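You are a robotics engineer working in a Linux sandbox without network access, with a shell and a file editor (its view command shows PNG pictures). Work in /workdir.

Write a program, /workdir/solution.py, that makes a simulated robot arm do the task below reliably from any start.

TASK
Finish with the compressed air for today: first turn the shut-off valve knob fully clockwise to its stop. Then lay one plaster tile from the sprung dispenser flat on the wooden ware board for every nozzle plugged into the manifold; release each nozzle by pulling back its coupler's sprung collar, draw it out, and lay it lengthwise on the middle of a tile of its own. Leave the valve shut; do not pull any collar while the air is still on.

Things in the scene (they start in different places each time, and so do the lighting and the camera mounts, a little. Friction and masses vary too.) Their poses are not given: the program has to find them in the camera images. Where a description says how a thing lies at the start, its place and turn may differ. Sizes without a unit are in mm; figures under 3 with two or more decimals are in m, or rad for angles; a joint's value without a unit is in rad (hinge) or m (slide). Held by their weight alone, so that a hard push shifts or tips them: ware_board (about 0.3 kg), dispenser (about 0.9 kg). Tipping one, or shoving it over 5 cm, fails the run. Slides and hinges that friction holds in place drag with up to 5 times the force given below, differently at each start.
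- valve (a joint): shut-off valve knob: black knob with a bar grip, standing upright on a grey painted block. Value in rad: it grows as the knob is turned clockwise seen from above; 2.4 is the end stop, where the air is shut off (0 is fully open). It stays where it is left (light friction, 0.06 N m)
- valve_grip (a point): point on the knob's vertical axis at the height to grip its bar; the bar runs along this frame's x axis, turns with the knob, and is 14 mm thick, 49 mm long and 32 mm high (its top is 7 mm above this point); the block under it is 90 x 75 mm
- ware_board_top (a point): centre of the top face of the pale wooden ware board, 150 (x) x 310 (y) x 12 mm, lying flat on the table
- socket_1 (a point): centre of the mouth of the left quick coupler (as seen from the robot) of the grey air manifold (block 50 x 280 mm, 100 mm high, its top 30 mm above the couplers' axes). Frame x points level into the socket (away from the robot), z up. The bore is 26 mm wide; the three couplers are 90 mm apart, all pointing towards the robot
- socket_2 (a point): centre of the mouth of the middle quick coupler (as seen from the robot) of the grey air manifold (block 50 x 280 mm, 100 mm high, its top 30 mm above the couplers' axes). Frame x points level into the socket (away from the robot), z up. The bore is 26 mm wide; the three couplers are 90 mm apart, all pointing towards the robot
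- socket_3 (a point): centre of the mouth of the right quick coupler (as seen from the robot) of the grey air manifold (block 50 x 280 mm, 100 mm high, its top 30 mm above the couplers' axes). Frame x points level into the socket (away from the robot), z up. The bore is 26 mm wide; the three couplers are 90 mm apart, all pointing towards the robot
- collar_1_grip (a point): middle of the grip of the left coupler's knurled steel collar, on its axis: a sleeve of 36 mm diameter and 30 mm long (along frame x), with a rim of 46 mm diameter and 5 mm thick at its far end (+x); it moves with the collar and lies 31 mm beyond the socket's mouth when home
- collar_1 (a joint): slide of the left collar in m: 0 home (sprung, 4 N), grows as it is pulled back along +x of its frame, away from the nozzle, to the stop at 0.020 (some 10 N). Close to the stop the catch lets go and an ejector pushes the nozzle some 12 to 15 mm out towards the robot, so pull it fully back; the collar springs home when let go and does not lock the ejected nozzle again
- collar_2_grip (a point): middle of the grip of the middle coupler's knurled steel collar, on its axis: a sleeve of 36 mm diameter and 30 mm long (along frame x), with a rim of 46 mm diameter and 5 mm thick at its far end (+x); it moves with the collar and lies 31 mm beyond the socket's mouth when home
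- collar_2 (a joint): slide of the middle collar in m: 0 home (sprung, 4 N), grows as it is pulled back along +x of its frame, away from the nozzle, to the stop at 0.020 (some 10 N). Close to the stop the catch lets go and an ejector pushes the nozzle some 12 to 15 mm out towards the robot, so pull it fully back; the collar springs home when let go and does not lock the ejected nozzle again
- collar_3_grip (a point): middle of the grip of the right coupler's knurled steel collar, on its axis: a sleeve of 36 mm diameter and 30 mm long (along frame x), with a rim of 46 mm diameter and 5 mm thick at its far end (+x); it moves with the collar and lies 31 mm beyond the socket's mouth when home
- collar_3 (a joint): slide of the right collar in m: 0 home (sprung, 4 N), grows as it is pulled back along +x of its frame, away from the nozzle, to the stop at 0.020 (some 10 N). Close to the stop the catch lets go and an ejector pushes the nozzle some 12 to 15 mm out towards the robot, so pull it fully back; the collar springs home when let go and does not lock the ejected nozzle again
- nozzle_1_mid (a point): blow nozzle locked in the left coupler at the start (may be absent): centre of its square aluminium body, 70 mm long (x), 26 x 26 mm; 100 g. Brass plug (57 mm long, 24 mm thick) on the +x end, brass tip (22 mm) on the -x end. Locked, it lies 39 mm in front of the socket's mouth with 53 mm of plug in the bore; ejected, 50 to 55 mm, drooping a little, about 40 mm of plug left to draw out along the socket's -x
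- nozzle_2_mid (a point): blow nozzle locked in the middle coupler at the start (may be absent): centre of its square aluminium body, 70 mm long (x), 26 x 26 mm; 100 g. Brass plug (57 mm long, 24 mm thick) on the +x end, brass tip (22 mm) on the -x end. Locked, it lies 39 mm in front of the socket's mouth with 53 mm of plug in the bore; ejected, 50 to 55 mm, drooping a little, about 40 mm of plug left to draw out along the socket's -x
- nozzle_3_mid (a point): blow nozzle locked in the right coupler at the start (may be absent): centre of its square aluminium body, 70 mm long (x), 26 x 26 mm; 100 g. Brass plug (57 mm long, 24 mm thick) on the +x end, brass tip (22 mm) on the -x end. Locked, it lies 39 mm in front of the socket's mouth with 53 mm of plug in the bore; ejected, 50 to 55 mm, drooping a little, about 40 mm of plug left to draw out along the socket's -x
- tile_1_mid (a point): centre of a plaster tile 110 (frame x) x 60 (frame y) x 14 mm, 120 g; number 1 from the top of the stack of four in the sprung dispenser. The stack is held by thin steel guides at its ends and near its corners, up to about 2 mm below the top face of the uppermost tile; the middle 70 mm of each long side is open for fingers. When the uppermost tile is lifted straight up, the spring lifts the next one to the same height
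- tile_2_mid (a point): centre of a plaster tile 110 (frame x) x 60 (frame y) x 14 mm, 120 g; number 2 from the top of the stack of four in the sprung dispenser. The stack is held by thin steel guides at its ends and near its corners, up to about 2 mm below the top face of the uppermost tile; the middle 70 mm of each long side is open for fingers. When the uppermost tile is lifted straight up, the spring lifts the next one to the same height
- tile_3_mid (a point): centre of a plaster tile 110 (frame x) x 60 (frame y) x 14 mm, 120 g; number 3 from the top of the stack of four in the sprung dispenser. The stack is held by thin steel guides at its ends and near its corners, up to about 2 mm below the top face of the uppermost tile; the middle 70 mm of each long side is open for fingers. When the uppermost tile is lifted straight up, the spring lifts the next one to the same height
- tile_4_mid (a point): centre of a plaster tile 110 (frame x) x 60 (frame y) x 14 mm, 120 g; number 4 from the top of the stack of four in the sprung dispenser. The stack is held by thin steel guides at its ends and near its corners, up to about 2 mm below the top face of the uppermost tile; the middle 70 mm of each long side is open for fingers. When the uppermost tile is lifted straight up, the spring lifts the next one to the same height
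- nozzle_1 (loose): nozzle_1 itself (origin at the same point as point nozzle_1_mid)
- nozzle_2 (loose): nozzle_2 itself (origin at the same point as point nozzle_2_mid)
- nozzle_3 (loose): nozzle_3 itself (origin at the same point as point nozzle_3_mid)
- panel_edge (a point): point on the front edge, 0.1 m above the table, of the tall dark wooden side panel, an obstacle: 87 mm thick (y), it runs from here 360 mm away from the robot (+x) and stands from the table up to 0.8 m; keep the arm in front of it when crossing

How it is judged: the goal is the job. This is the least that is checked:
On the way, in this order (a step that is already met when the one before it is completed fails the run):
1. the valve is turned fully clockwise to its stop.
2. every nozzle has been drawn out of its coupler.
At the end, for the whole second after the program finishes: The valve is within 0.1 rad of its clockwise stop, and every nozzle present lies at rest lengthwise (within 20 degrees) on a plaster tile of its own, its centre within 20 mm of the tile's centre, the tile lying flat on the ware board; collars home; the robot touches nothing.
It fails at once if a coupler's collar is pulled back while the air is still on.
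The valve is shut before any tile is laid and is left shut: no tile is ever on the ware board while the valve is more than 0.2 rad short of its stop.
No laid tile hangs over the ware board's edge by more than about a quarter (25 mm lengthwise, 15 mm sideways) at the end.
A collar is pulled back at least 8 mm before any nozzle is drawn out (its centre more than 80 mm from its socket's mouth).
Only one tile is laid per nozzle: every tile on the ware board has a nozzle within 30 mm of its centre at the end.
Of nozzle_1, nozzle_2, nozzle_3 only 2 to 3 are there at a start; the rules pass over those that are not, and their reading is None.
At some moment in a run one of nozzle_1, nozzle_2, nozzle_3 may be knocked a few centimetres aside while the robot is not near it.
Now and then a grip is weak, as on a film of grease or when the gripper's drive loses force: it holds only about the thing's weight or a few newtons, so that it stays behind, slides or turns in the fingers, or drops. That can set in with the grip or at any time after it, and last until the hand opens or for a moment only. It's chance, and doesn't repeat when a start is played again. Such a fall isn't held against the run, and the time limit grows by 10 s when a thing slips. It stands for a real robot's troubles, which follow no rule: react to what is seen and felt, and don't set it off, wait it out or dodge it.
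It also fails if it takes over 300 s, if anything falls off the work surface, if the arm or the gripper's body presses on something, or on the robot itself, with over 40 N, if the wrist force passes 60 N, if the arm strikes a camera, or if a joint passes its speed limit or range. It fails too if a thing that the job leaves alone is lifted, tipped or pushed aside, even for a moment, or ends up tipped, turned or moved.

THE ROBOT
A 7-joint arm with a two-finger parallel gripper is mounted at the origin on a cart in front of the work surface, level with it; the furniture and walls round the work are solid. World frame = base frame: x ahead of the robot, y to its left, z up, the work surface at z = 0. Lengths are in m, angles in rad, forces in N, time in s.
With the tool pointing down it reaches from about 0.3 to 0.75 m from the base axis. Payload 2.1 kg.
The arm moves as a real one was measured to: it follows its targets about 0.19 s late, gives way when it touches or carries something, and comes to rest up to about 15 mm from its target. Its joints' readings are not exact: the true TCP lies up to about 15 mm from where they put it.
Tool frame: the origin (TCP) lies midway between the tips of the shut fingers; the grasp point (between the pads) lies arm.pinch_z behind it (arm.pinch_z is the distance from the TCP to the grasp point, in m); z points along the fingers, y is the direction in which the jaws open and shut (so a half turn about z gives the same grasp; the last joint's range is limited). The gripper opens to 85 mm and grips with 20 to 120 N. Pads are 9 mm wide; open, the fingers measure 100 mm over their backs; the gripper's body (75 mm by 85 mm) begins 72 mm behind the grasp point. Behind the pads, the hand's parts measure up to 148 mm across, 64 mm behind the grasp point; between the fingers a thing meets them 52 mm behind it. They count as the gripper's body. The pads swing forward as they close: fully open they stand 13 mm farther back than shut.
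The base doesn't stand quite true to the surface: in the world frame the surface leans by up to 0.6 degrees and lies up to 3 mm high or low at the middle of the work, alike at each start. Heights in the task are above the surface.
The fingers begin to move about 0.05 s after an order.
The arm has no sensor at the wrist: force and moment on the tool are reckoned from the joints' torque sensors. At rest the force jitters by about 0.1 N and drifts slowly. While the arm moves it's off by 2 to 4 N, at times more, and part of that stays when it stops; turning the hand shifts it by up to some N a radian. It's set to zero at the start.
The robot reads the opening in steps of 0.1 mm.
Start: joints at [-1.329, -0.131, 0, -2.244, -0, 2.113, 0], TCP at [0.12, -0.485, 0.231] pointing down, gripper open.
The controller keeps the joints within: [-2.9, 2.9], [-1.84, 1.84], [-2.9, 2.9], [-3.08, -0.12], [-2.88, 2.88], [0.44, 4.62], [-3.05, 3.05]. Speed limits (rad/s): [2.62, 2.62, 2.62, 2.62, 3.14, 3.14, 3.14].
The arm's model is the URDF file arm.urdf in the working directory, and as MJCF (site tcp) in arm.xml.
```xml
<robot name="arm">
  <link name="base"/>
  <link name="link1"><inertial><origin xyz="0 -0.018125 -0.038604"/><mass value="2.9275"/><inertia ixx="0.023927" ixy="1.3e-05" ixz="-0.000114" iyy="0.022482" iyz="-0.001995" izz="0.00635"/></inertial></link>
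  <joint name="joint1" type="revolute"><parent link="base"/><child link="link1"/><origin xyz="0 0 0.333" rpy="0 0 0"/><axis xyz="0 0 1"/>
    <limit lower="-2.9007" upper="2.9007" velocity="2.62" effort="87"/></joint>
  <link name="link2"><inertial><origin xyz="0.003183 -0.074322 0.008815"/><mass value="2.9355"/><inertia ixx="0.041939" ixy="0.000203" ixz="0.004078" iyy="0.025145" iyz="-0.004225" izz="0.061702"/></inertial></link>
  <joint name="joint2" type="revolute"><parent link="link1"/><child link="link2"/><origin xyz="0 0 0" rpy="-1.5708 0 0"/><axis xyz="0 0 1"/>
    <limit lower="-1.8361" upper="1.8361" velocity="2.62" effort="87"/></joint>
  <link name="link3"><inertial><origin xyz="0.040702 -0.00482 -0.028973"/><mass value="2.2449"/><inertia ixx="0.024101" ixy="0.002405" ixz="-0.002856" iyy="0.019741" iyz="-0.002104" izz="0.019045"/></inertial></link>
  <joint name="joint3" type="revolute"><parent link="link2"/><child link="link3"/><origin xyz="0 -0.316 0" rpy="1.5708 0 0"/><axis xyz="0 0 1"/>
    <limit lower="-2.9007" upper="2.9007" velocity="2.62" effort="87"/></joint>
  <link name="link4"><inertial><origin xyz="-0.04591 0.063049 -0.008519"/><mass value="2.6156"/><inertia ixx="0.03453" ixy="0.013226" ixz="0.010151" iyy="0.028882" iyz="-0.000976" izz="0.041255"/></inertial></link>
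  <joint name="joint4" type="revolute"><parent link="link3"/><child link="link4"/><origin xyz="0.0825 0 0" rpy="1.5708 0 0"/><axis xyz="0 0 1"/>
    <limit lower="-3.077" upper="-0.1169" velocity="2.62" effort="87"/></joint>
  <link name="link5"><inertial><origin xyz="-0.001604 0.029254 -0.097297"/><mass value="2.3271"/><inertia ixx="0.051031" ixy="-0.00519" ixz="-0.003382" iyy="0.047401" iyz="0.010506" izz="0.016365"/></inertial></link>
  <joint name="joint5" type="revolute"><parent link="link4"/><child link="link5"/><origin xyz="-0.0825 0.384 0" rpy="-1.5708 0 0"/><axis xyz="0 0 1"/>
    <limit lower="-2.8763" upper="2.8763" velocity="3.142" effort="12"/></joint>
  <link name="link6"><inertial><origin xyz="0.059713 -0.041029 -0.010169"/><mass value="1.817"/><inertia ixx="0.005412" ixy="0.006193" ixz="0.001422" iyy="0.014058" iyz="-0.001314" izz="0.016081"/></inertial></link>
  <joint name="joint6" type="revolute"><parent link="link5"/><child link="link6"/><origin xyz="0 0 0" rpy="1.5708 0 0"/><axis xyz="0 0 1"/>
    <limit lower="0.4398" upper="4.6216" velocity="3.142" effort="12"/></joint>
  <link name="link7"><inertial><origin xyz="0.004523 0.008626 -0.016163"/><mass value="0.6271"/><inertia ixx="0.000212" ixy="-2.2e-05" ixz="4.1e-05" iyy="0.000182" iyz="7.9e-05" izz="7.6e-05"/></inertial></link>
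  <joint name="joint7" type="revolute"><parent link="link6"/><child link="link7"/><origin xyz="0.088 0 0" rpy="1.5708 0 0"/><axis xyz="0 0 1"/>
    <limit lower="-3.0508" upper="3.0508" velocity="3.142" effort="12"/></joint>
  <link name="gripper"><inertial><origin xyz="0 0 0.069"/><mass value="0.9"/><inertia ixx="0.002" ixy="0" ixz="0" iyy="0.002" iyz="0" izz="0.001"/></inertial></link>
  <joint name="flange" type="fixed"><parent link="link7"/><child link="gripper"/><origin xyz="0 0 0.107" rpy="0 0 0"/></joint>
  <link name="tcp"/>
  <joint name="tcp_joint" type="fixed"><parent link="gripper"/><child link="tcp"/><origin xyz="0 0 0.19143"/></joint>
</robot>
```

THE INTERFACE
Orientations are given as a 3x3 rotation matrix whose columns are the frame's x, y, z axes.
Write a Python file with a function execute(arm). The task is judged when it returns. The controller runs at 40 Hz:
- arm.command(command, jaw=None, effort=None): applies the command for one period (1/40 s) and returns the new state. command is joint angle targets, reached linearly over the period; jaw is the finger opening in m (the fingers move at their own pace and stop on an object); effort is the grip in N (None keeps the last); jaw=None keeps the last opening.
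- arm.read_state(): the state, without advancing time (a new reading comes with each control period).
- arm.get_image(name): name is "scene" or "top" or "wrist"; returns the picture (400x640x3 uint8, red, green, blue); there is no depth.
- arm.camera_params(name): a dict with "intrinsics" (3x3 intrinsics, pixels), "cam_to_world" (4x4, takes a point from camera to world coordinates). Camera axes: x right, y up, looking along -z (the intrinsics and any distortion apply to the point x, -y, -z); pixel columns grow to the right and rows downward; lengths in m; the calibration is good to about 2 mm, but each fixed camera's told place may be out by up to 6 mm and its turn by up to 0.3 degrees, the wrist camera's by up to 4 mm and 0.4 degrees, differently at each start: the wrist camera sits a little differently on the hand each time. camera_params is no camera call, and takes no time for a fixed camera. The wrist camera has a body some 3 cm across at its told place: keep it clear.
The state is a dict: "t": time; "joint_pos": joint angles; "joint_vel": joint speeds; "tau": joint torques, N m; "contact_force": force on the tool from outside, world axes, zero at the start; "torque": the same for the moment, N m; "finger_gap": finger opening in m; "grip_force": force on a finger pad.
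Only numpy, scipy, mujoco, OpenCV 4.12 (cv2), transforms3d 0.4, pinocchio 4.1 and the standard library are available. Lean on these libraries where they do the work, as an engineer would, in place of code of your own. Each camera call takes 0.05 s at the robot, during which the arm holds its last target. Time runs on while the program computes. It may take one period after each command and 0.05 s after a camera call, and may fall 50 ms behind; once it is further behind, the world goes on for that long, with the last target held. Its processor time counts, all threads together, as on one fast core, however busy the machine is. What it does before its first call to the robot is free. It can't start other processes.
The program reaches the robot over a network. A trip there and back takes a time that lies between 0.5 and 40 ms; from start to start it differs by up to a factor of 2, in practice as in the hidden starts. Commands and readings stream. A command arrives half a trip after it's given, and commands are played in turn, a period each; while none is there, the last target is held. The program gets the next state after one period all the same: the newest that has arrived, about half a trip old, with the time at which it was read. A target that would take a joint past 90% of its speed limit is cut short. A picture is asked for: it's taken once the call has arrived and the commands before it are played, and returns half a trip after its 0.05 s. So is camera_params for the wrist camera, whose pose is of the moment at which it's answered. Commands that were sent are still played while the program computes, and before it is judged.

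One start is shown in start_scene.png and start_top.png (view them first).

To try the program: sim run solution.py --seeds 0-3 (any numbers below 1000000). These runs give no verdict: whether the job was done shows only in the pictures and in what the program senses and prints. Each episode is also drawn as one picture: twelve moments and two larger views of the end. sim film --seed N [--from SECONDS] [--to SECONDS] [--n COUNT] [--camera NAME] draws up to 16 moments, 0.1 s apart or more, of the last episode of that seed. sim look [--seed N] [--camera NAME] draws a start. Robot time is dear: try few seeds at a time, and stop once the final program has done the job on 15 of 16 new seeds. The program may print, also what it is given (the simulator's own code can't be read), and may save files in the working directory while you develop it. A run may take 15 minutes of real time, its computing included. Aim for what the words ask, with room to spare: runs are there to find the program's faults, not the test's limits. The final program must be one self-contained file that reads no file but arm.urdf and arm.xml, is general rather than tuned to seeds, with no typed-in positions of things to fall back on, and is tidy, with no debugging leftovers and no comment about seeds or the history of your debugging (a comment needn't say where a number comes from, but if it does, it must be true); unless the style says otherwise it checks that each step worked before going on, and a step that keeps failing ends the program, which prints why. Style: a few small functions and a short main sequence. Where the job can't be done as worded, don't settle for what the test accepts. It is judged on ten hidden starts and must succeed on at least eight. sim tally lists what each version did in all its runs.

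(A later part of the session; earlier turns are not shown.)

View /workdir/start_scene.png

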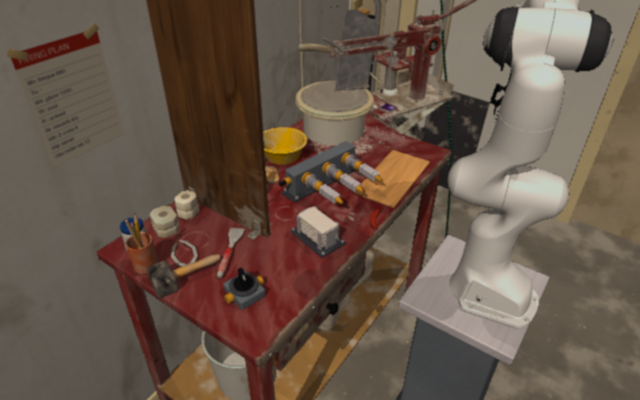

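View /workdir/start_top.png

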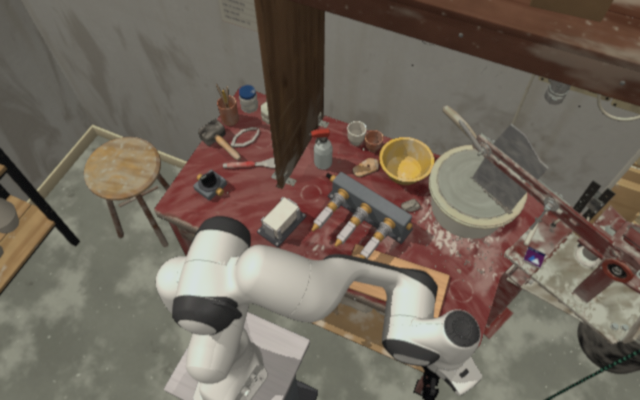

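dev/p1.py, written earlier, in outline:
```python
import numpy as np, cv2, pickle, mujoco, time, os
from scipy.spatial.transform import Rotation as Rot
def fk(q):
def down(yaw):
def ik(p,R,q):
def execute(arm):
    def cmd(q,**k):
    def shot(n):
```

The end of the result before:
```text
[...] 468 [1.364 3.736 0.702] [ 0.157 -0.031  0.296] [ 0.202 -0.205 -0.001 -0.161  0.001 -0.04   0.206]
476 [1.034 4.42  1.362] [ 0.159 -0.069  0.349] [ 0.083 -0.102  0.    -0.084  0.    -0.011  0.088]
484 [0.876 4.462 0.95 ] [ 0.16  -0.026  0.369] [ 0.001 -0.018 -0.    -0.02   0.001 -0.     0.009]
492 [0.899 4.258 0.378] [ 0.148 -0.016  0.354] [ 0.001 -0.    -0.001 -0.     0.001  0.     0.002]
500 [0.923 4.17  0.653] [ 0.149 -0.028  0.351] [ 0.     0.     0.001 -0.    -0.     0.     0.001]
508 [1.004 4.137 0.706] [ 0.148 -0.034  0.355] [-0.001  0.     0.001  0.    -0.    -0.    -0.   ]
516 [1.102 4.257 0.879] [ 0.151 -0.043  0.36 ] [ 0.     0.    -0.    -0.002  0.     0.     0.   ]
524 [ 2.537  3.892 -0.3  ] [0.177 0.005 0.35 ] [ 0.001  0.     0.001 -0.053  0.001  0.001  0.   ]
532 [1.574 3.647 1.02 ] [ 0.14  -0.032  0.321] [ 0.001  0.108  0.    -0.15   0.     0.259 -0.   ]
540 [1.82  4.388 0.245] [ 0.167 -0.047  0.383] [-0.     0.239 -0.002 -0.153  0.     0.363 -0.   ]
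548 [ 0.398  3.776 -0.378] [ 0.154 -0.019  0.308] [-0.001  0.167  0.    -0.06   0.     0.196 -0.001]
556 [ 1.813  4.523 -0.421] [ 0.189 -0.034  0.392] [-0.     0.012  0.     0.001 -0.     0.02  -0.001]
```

```bash
cd /workdir; cat > dev/a3.py <<'E'
import sys; sys.path.insert(0,'dev')
from p1 import *
from scipy.signal import savgol_filter
np.set_printoptions(precision=3, suppress=True,linewidth=160)
log,shots=pickle.load(open(f'dev/p1_0.pkl','rb'))
qd=np.array([l[0] for l in log]);q=np.array([l[1]['joint_pos'] for l in log]);v=np.array([l[1]['joint_vel'] for l in log]);t=np.array([l[1]['t'] for l in log])
a=savgol_filter(v,7,2,deriv=1,delta=.025,axis=0)
M.opt.gravity[:]=0
for lag in (2,2.5,3,3.25,3.5,4):
 for where in (0,1):
  A=[]
  for i in range(5,800):
    fk(q[i]);J=np.zeros((6,7))
    if where: mujoco.mj_jacSite(M,D,J[:3],J[3:],0)
    else: mujoco.mj_jacBody(M,D,J[:3],J[3:],8)
    D.qvel[:]=v[i];D.qacc[:]=a[i];mujoco.mj_inverse(M,D);tau=D.qfrc_inverse.copy()
    k=int(lag);e=qd[i-k]*(1-(lag-k))+qd[i-k-1]*(lag-k)-q[i]
    for j in range(7):
        if abs(v[i,j])<.03: continue
        A.append((j,tau[j],e[j],(J[:3].T@J[:3]@e)[j],(J[3:].T@J[3:]@e)[j],v[i,j],(J[:3].T@J[:3]@v[i])[j],(J[3:].T@J[3:]@v[i])[j],np.sign(v[i,j]),1))
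  A=np.array(A)
  print('lag',lag,where)
  for j in (1,3,5,6):
    B=A[A[:,0]==j]
    X=B[:,2:]*[1,1,1,-1,-1,-1,-1,-1];y=B[:,1]
    if j==6: X=X[:,[0,2,3,5,6,7]]
    c=np.linalg.lstsq(X,y,rcond=None)[0];print(j,len(B),c,np.std(y-X@c).round(3),np.std(y).round(3))
E
python dev/a3.py
```

```text
lag 2 0
1 269 [ 18.142 315.429  18.524   5.032  34.982   2.955   0.656  -0.863] 0.072 0.678
3 233 [ 15.738 271.361  15.729   4.101  31.554   1.747   0.501   0.559] 0.04 0.314
5 200 [ 12.454 235.696  14.648   1.374  25.325   1.23    0.458   0.118] 0.009 0.029
6 380 [ 2.995  2.345  0.451  0.405  0.07  -0.009] 0.002 0.027
lag 2 1
1 269 [ 35.54  266.646   6.774   6.988  30.282   1.539   0.623  -0.85 ] 0.078 0.678
3 233 [-10.796 349.45  -30.589   1.074  41.556  -2.784   0.482   0.55 ] 0.045 0.314
5 200 [ 4.927 60.347 11.669  0.586  7.55   0.97   0.314  0.088] 0.011 0.029
6 380 [ 2.995  2.345  0.451  0.405  0.07  -0.009] 0.002 0.027
lag 2.5 0
1 269 [ 19.832 346.104  17.555   5.22   36.454   2.73    0.712  -0.935] 0.064 0.678
3 233 [ 19.706 305.098  17.305   4.846  31.635   1.73    0.588   0.623] 0.037 0.314
5 200 [ 15.096 270.473  15.23    1.592  27.044   1.268   0.519   0.123] 0.009 0.029
6 380 [ 3.811  3.758  0.535  0.588  0.098 -0.014] 0.002 0.027
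lag 2.5 1
1 269 [ 38.625 294.686   4.676   7.207  31.908   1.23    0.672  -0.921] 0.069 0.678
3 233 [-10.253 394.947 -35.039   1.805  42.054  -2.759   0.569   0.614] 0.04 0.314
5 200 [ 5.978 65.981 11.919  0.685  7.625  0.974  0.343  0.089] 0.012 0.029
6 380 [ 3.811  3.758  0.535  0.588  0.098 -0.014] 0.002 0.027
lag 3 0
1 269 [ 22.104 381.023  16.457   5.496  37.818   2.468   0.78   -1.02 ] 0.059 0.678
3 233 [ 25.326 346.877  19.674   5.856  31.285   1.687   0.705   0.704] 0.038 0.314
5 200 [ 18.247 308.999  15.277   1.85   28.986   1.268   0.581   0.125] 0.009 0.029
6 380 [ 5.592  7.366  0.732  1.033  0.164 -0.027] 0.002 0.027
lag 3 1
1 269 [ 42.468 326.735   2.277   7.504  33.475   0.882   0.733  -1.005] 0.061 0.678
3 233 [ -8.958 452.752 -40.356   2.84   42.24   -2.686   0.688   0.697] 0.038 0.314
5 200 [ 7.234 71.773 11.854  0.799  7.674  0.959  0.37   0.088] 0.013 0.029
6 380 [ 5.592  7.366  0.732  1.033  0.164 -0.027] 0.002 0.027
lag 3.25 0
1 269 [ 23.335 398.959  15.996   5.64   38.119   2.367   0.816  -1.065] 0.058 0.678
3 233 [ 28.595 368.674  21.11    6.408  30.568   1.687   0.771   0.747] 0.041 0.314
5 200 [ 19.599 323.366  14.833   1.943  29.411   1.252   0.6     0.123] 0.01 0.029
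6 380 [ 7.324 11.147  0.926  1.476  0.232 -0.041] 0.003 0.027
lag 3.25 1
1 269 [ 44.516 343.189   1.143   7.641  33.922   0.753   0.765  -1.049] 0.058 0.678
3 233 [ -7.971 483.185 -42.984   3.454  41.67   -2.541   0.756   0.742] 0.039 0.314
5 200 [ 7.823 73.917 11.591  0.845  7.603  0.948  0.379  0.086] 0.013 0.029
6 380 [ 7.324 11.147  0.926  1.476  0.232 -0.041] 0.003 0.027
lag 3.5 0
1 269 [ 24.749 418.108  15.516   5.807  38.349   2.261   0.855  -1.113] 0.059 0.678
3 233 [ 32.474 392.64   22.858   7.045  29.583   1.676   0.848   0.796] 0.046 0.314
5 200 [ 20.705 332.954  14.014   2.01   29.452   1.212   0.609   0.118] 0.01 0.029
6 380 [11.368 20.37   1.393  2.54   0.397 -0.075] 0.005 0.027
lag 3.5 1
1 269 [ 46.809 360.737  -0.061   7.799  34.308   0.619   0.8    -1.097] 0.057 0.678
3 233 [ -6.63  517.172 -45.783   4.177  40.831  -2.364   0.834   0.793] 0.043 0.314
5 200 [ 8.394 75.565 11.162  0.887  7.49   0.928  0.384  0.083] 0.013 0.029
6 380 [11.368 20.37   1.393  2.54   0.397 -0.075] 0.005 0.027
lag 4 0
1 269 [ 28.238 460.512  14.514   6.228  38.539   2.034   0.945  -1.224] 0.066 0.678
3 233 [ 42.52  446.737  27.588   8.612  26.412   1.588   1.039   0.911] 0.063 0.314
5 200 [ 21.182 324.19   11.052   1.98   27.4     1.045   0.57    0.098] 0.013 0.029
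6 380 [-12.931 -37.71   -1.54   -4.115  -0.621   0.137] 0.012 0.027
lag 4 1
1 269 [ 52.281 399.459  -2.678   8.192  34.837   0.345   0.882  -1.207] 0.059 0.678
3 233 [ -2.421 596.289 -51.659   6.037  37.876  -1.885   1.032   0.915] 0.058 0.314
5 200 [ 9.271 76.015  9.687  0.939  7.048  0.854  0.377  0.072] 0.015 0.029
6 380 [-12.931 -37.71   -1.54   -4.115  -0.621   0.137] 0.012 0.027
```

```bash
cd /workdir; cat > dev/ba.py <<'E'
import sys; sys.path.insert(0,'dev')
from p1 import *
from scipy.optimize import least_squares
np.set_printoptions(precision=3, suppress=True,linewidth=160)
def proj(K,T,P):
    c=(P-T[:3,3])@T[:3,:3]*[1,-1,-1]; uv=c@K.T; return uv[...,:2]/uv[...,2:]
def back(K,T,uv,z=0):
    d=(np.c_[uv,np.ones(len(uv))]@np.linalg.inv(K).T*[1,-1,-1])@T[:3,:3].T
    return T[:3,3]+d*((z-T[2,3])/d[:,2])[:,None]
xs=np.arange(.8,0.25,-0.001); ys=np.arange(0.6,-0.7,-0.001)
Y,X=np.meshgrid(ys,xs); P=np.stack([X,Y,0*X],-1)
for k in (0,1):
    log,shots=pickle.load(open(f'dev/p1_{k}.pkl','rb'))
    W=[s for s in shots if s[0]=='wrist'][:9]+[s for s in shots if s[0]!='wrist'][:3]
    O=[]
    for n,im,cp,s in W:
        uv=proj(cp['intrinsics'],cp['cam_to_world'],P).astype(np.float32)
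        O.append(cv2.remap(im,uv[...,0],uv[...,1],cv2.INTER_CUBIC)[...,::-1])
    cv2.imwrite(f'dev/o{k}.png',cv2.resize(np.vstack([np.hstack([O[i] for i in r]) for r in [(0,2),(3,5),(7,8),(9,11)]]),None,fx=.75,fy=.75,interpolation=cv2.INTER_AREA))
    for n,im,cp,s in W:
        cv2.imwrite(f'dev/w{k}_{n}_{s["t"]:.0f}.png',im[...,::-1])
E
python dev/ba.py; ls dev
```

View /workdir/dev/o1.png

```text
a1.py
a2.py
a3.py
ba.py
m0.png
m1.png
o.png
o0.png
o1.png
ortho0.py
p0.py
p1.py
p1_0.pkl
p1_1.pkl
w0_scene_0.png
w0_top_0.png
w0_top_21.png
w0_wrist_0.png
w0_wrist_10.png
w0_wrist_13.png
w0_wrist_15.png
w0_wrist_18.png
w0_wrist_21.png
w0_wrist_3.png
w0_wrist_6.png
w0_wrist_9.png
w1_scene_0.png
w1_top_0.png
w1_top_21.png
w1_wrist_0.png
w1_wrist_10.png
w1_wrist_13.png
w1_wrist_15.png
w1_wrist_18.png
w1_wrist_21.png
w1_wrist_3.png
w1_wrist_6.png
w1_wrist_9.png
```

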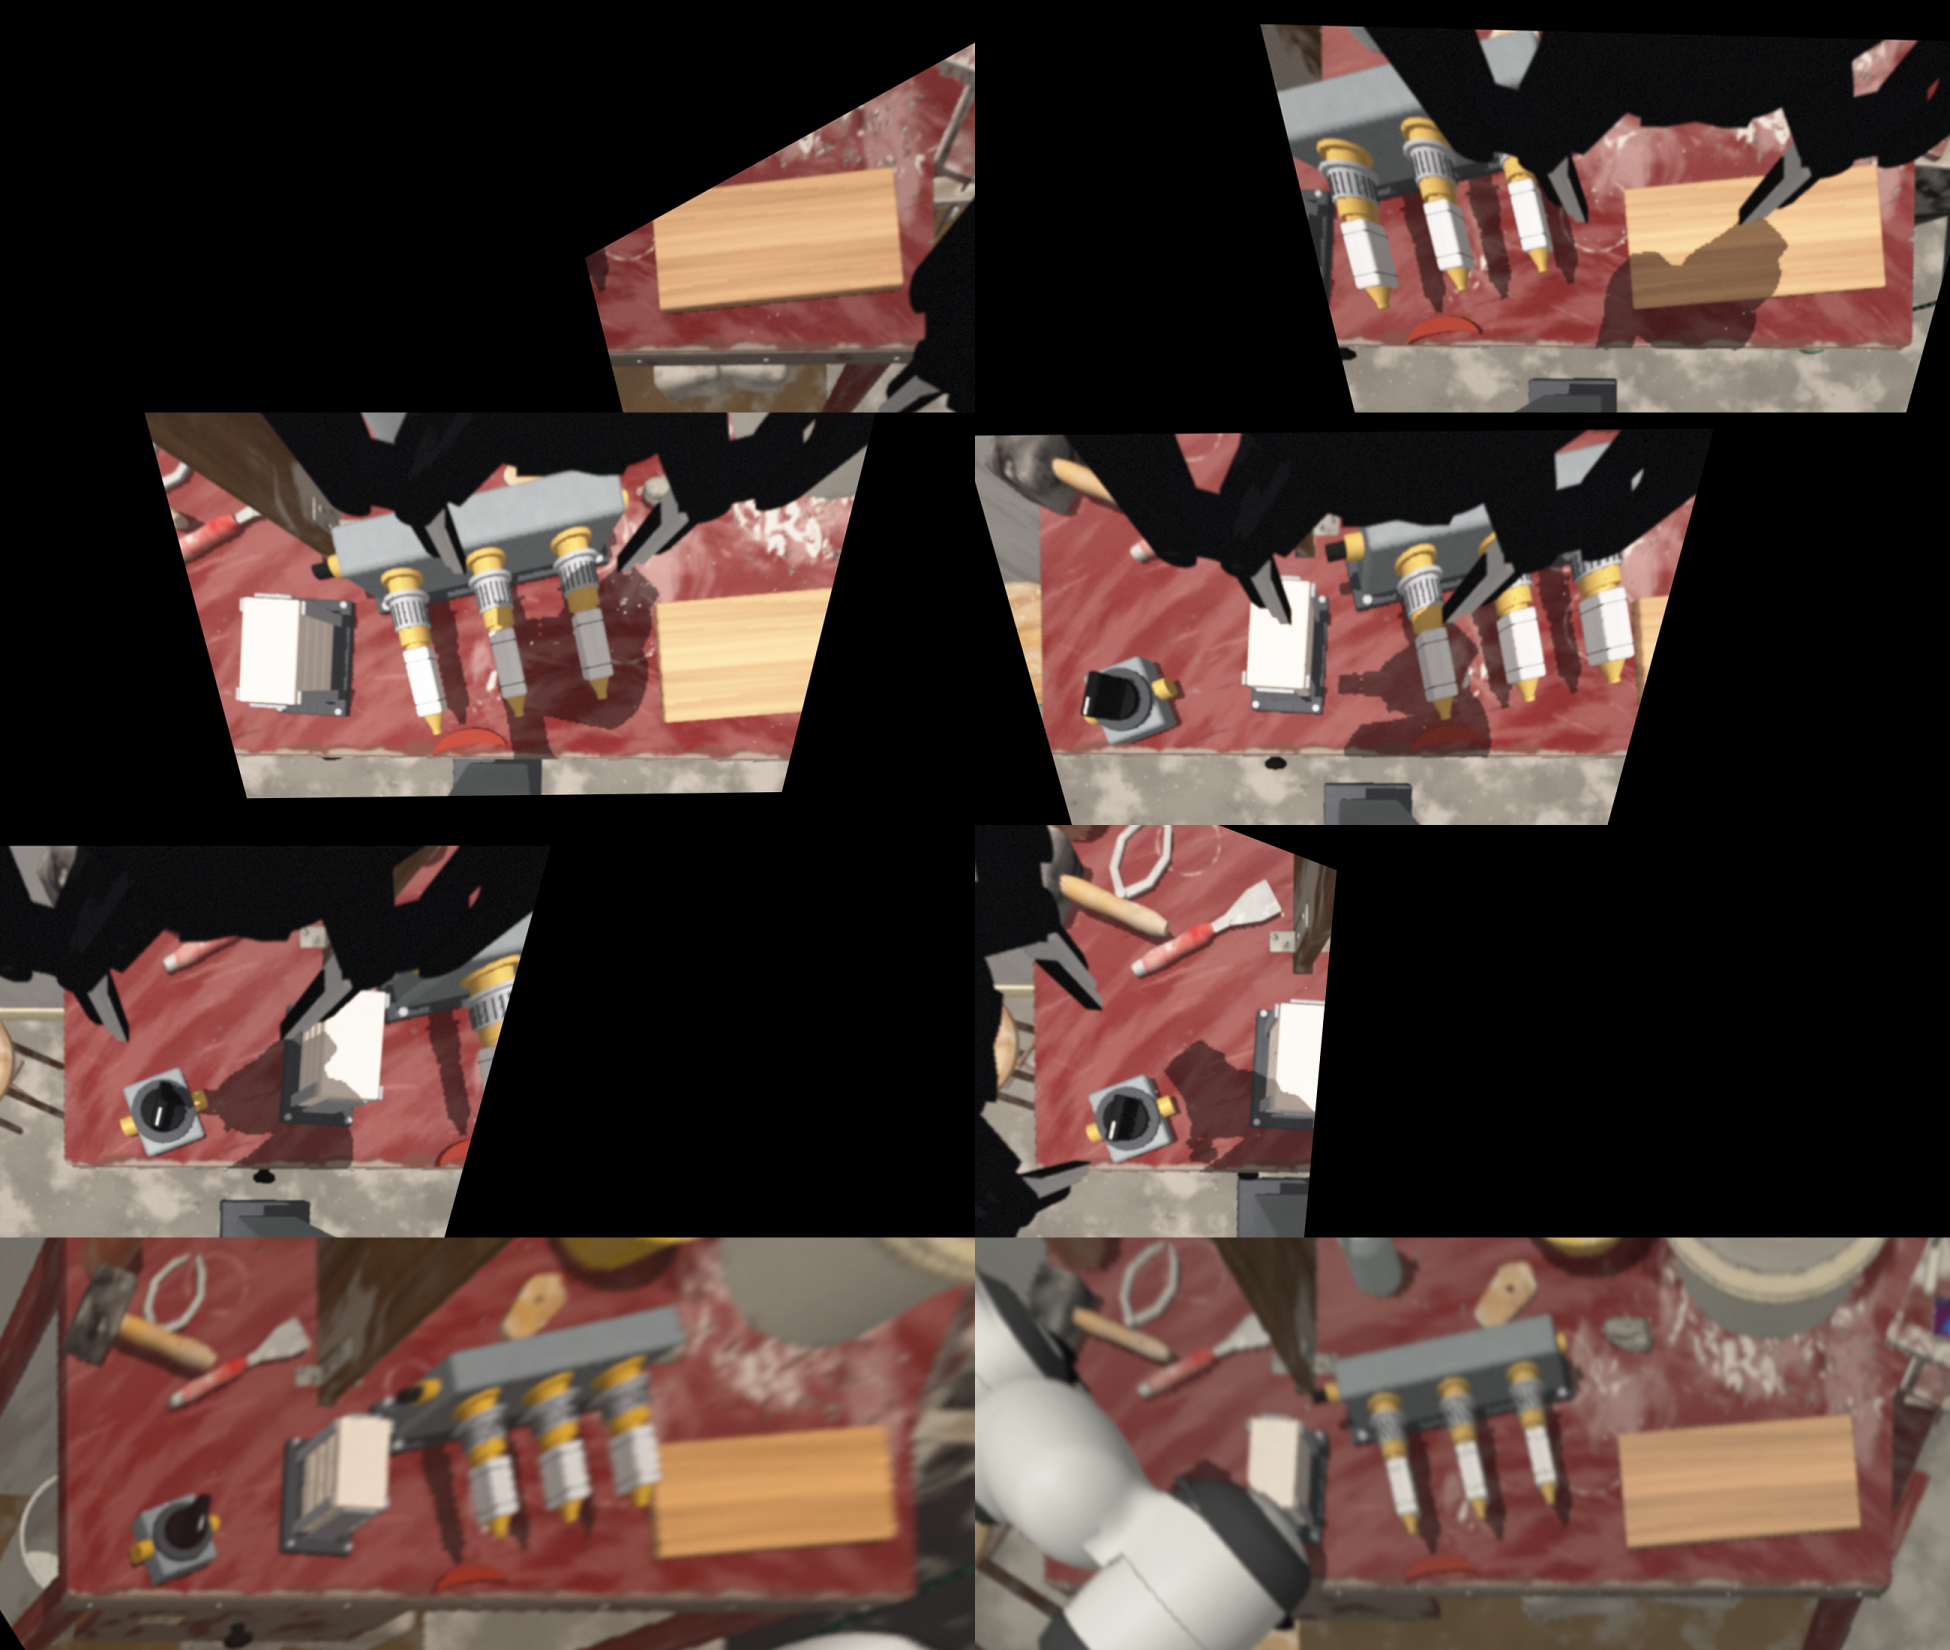

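```bash
cd /workdir; mkdir -p dev/start; cat > dev/p2.py <<'E'
import numpy as np, pickle
def execute(arm):
    shots=[(n,arm.get_image(n),arm.camera_params(n),arm.read_state()) for n in ['scene','top','wrist']]
    tag='%05d'%(abs(shots[0][2]['cam_to_world'][:3,3].sum())*1e6%1e5)
    print(tag)
    pickle.dump(shots,open(f'dev/start/{tag}.pkl','wb'))
E
time sim run dev/p2.py --seeds 0-19 > dev/p2.txt; python - <<'E'
import re,os
t=open('/workdir/dev/p2.txt').read()
for s,tag in re.findall(r'seed (\d+): ran.*?printed:\s+(\d+)',t,re.S): os.rename(f'/workdir/dev/start/{tag}.pkl',f'/workdir/dev/start/s{s}.pkl')
E
ls dev/start; tail -3 dev/p2.txt
python - <<'E'
import cv2,numpy as np,pickle
ims=[cv2.resize(pickle.load(open(f'/workdir/dev/start/s{s}.pkl','rb'))[2][1][225:325,130:430,::-1],None,fx=2,fy=2,interpolation=cv2.INTER_CUBIC) for s in range(18)]
cv2.imwrite('/workdir/dev/m0.png',np.vstack([np.hstack(ims[3*r:3*r+3]) for r in range(6)]))
a=[cv2.imread(f'/workdir/dev/w1_wrist_{t}.png') for t in (10,18,15,21)]
cv2.imwrite('/workdir/dev/m1.png',np.vstack([cv2.resize(a[0][50:370,180:640],None,fx=3,fy=3,interpolation=cv2.INTER_CUBIC),np.hstack([cv2.resize(a[1][100:270,200:380],(690,652),interpolation=cv2.INTER_CUBIC),cv2.resize(a[2][120:290,430:610],(690,652),interpolation=cv2.INTER_CUBIC)])]))
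E
```

View /workdir/dev/m0.png

View /workdir/dev/m1.png

```text
s0.pkl
s1.pkl
s10.pkl
s11.pkl
s12.pkl
s13.pkl
s14.pkl
s15.pkl
s16.pkl
s17.pkl
s18.pkl
s19.pkl
s2.pkl
s3.pkl
s4.pkl
s5.pkl
s6.pkl
s7.pkl
s8.pkl
s9.pkl
  printed:
    02481
20 run

real	0m47.530s
user	0m0.025s
sys	0m0.013s
```

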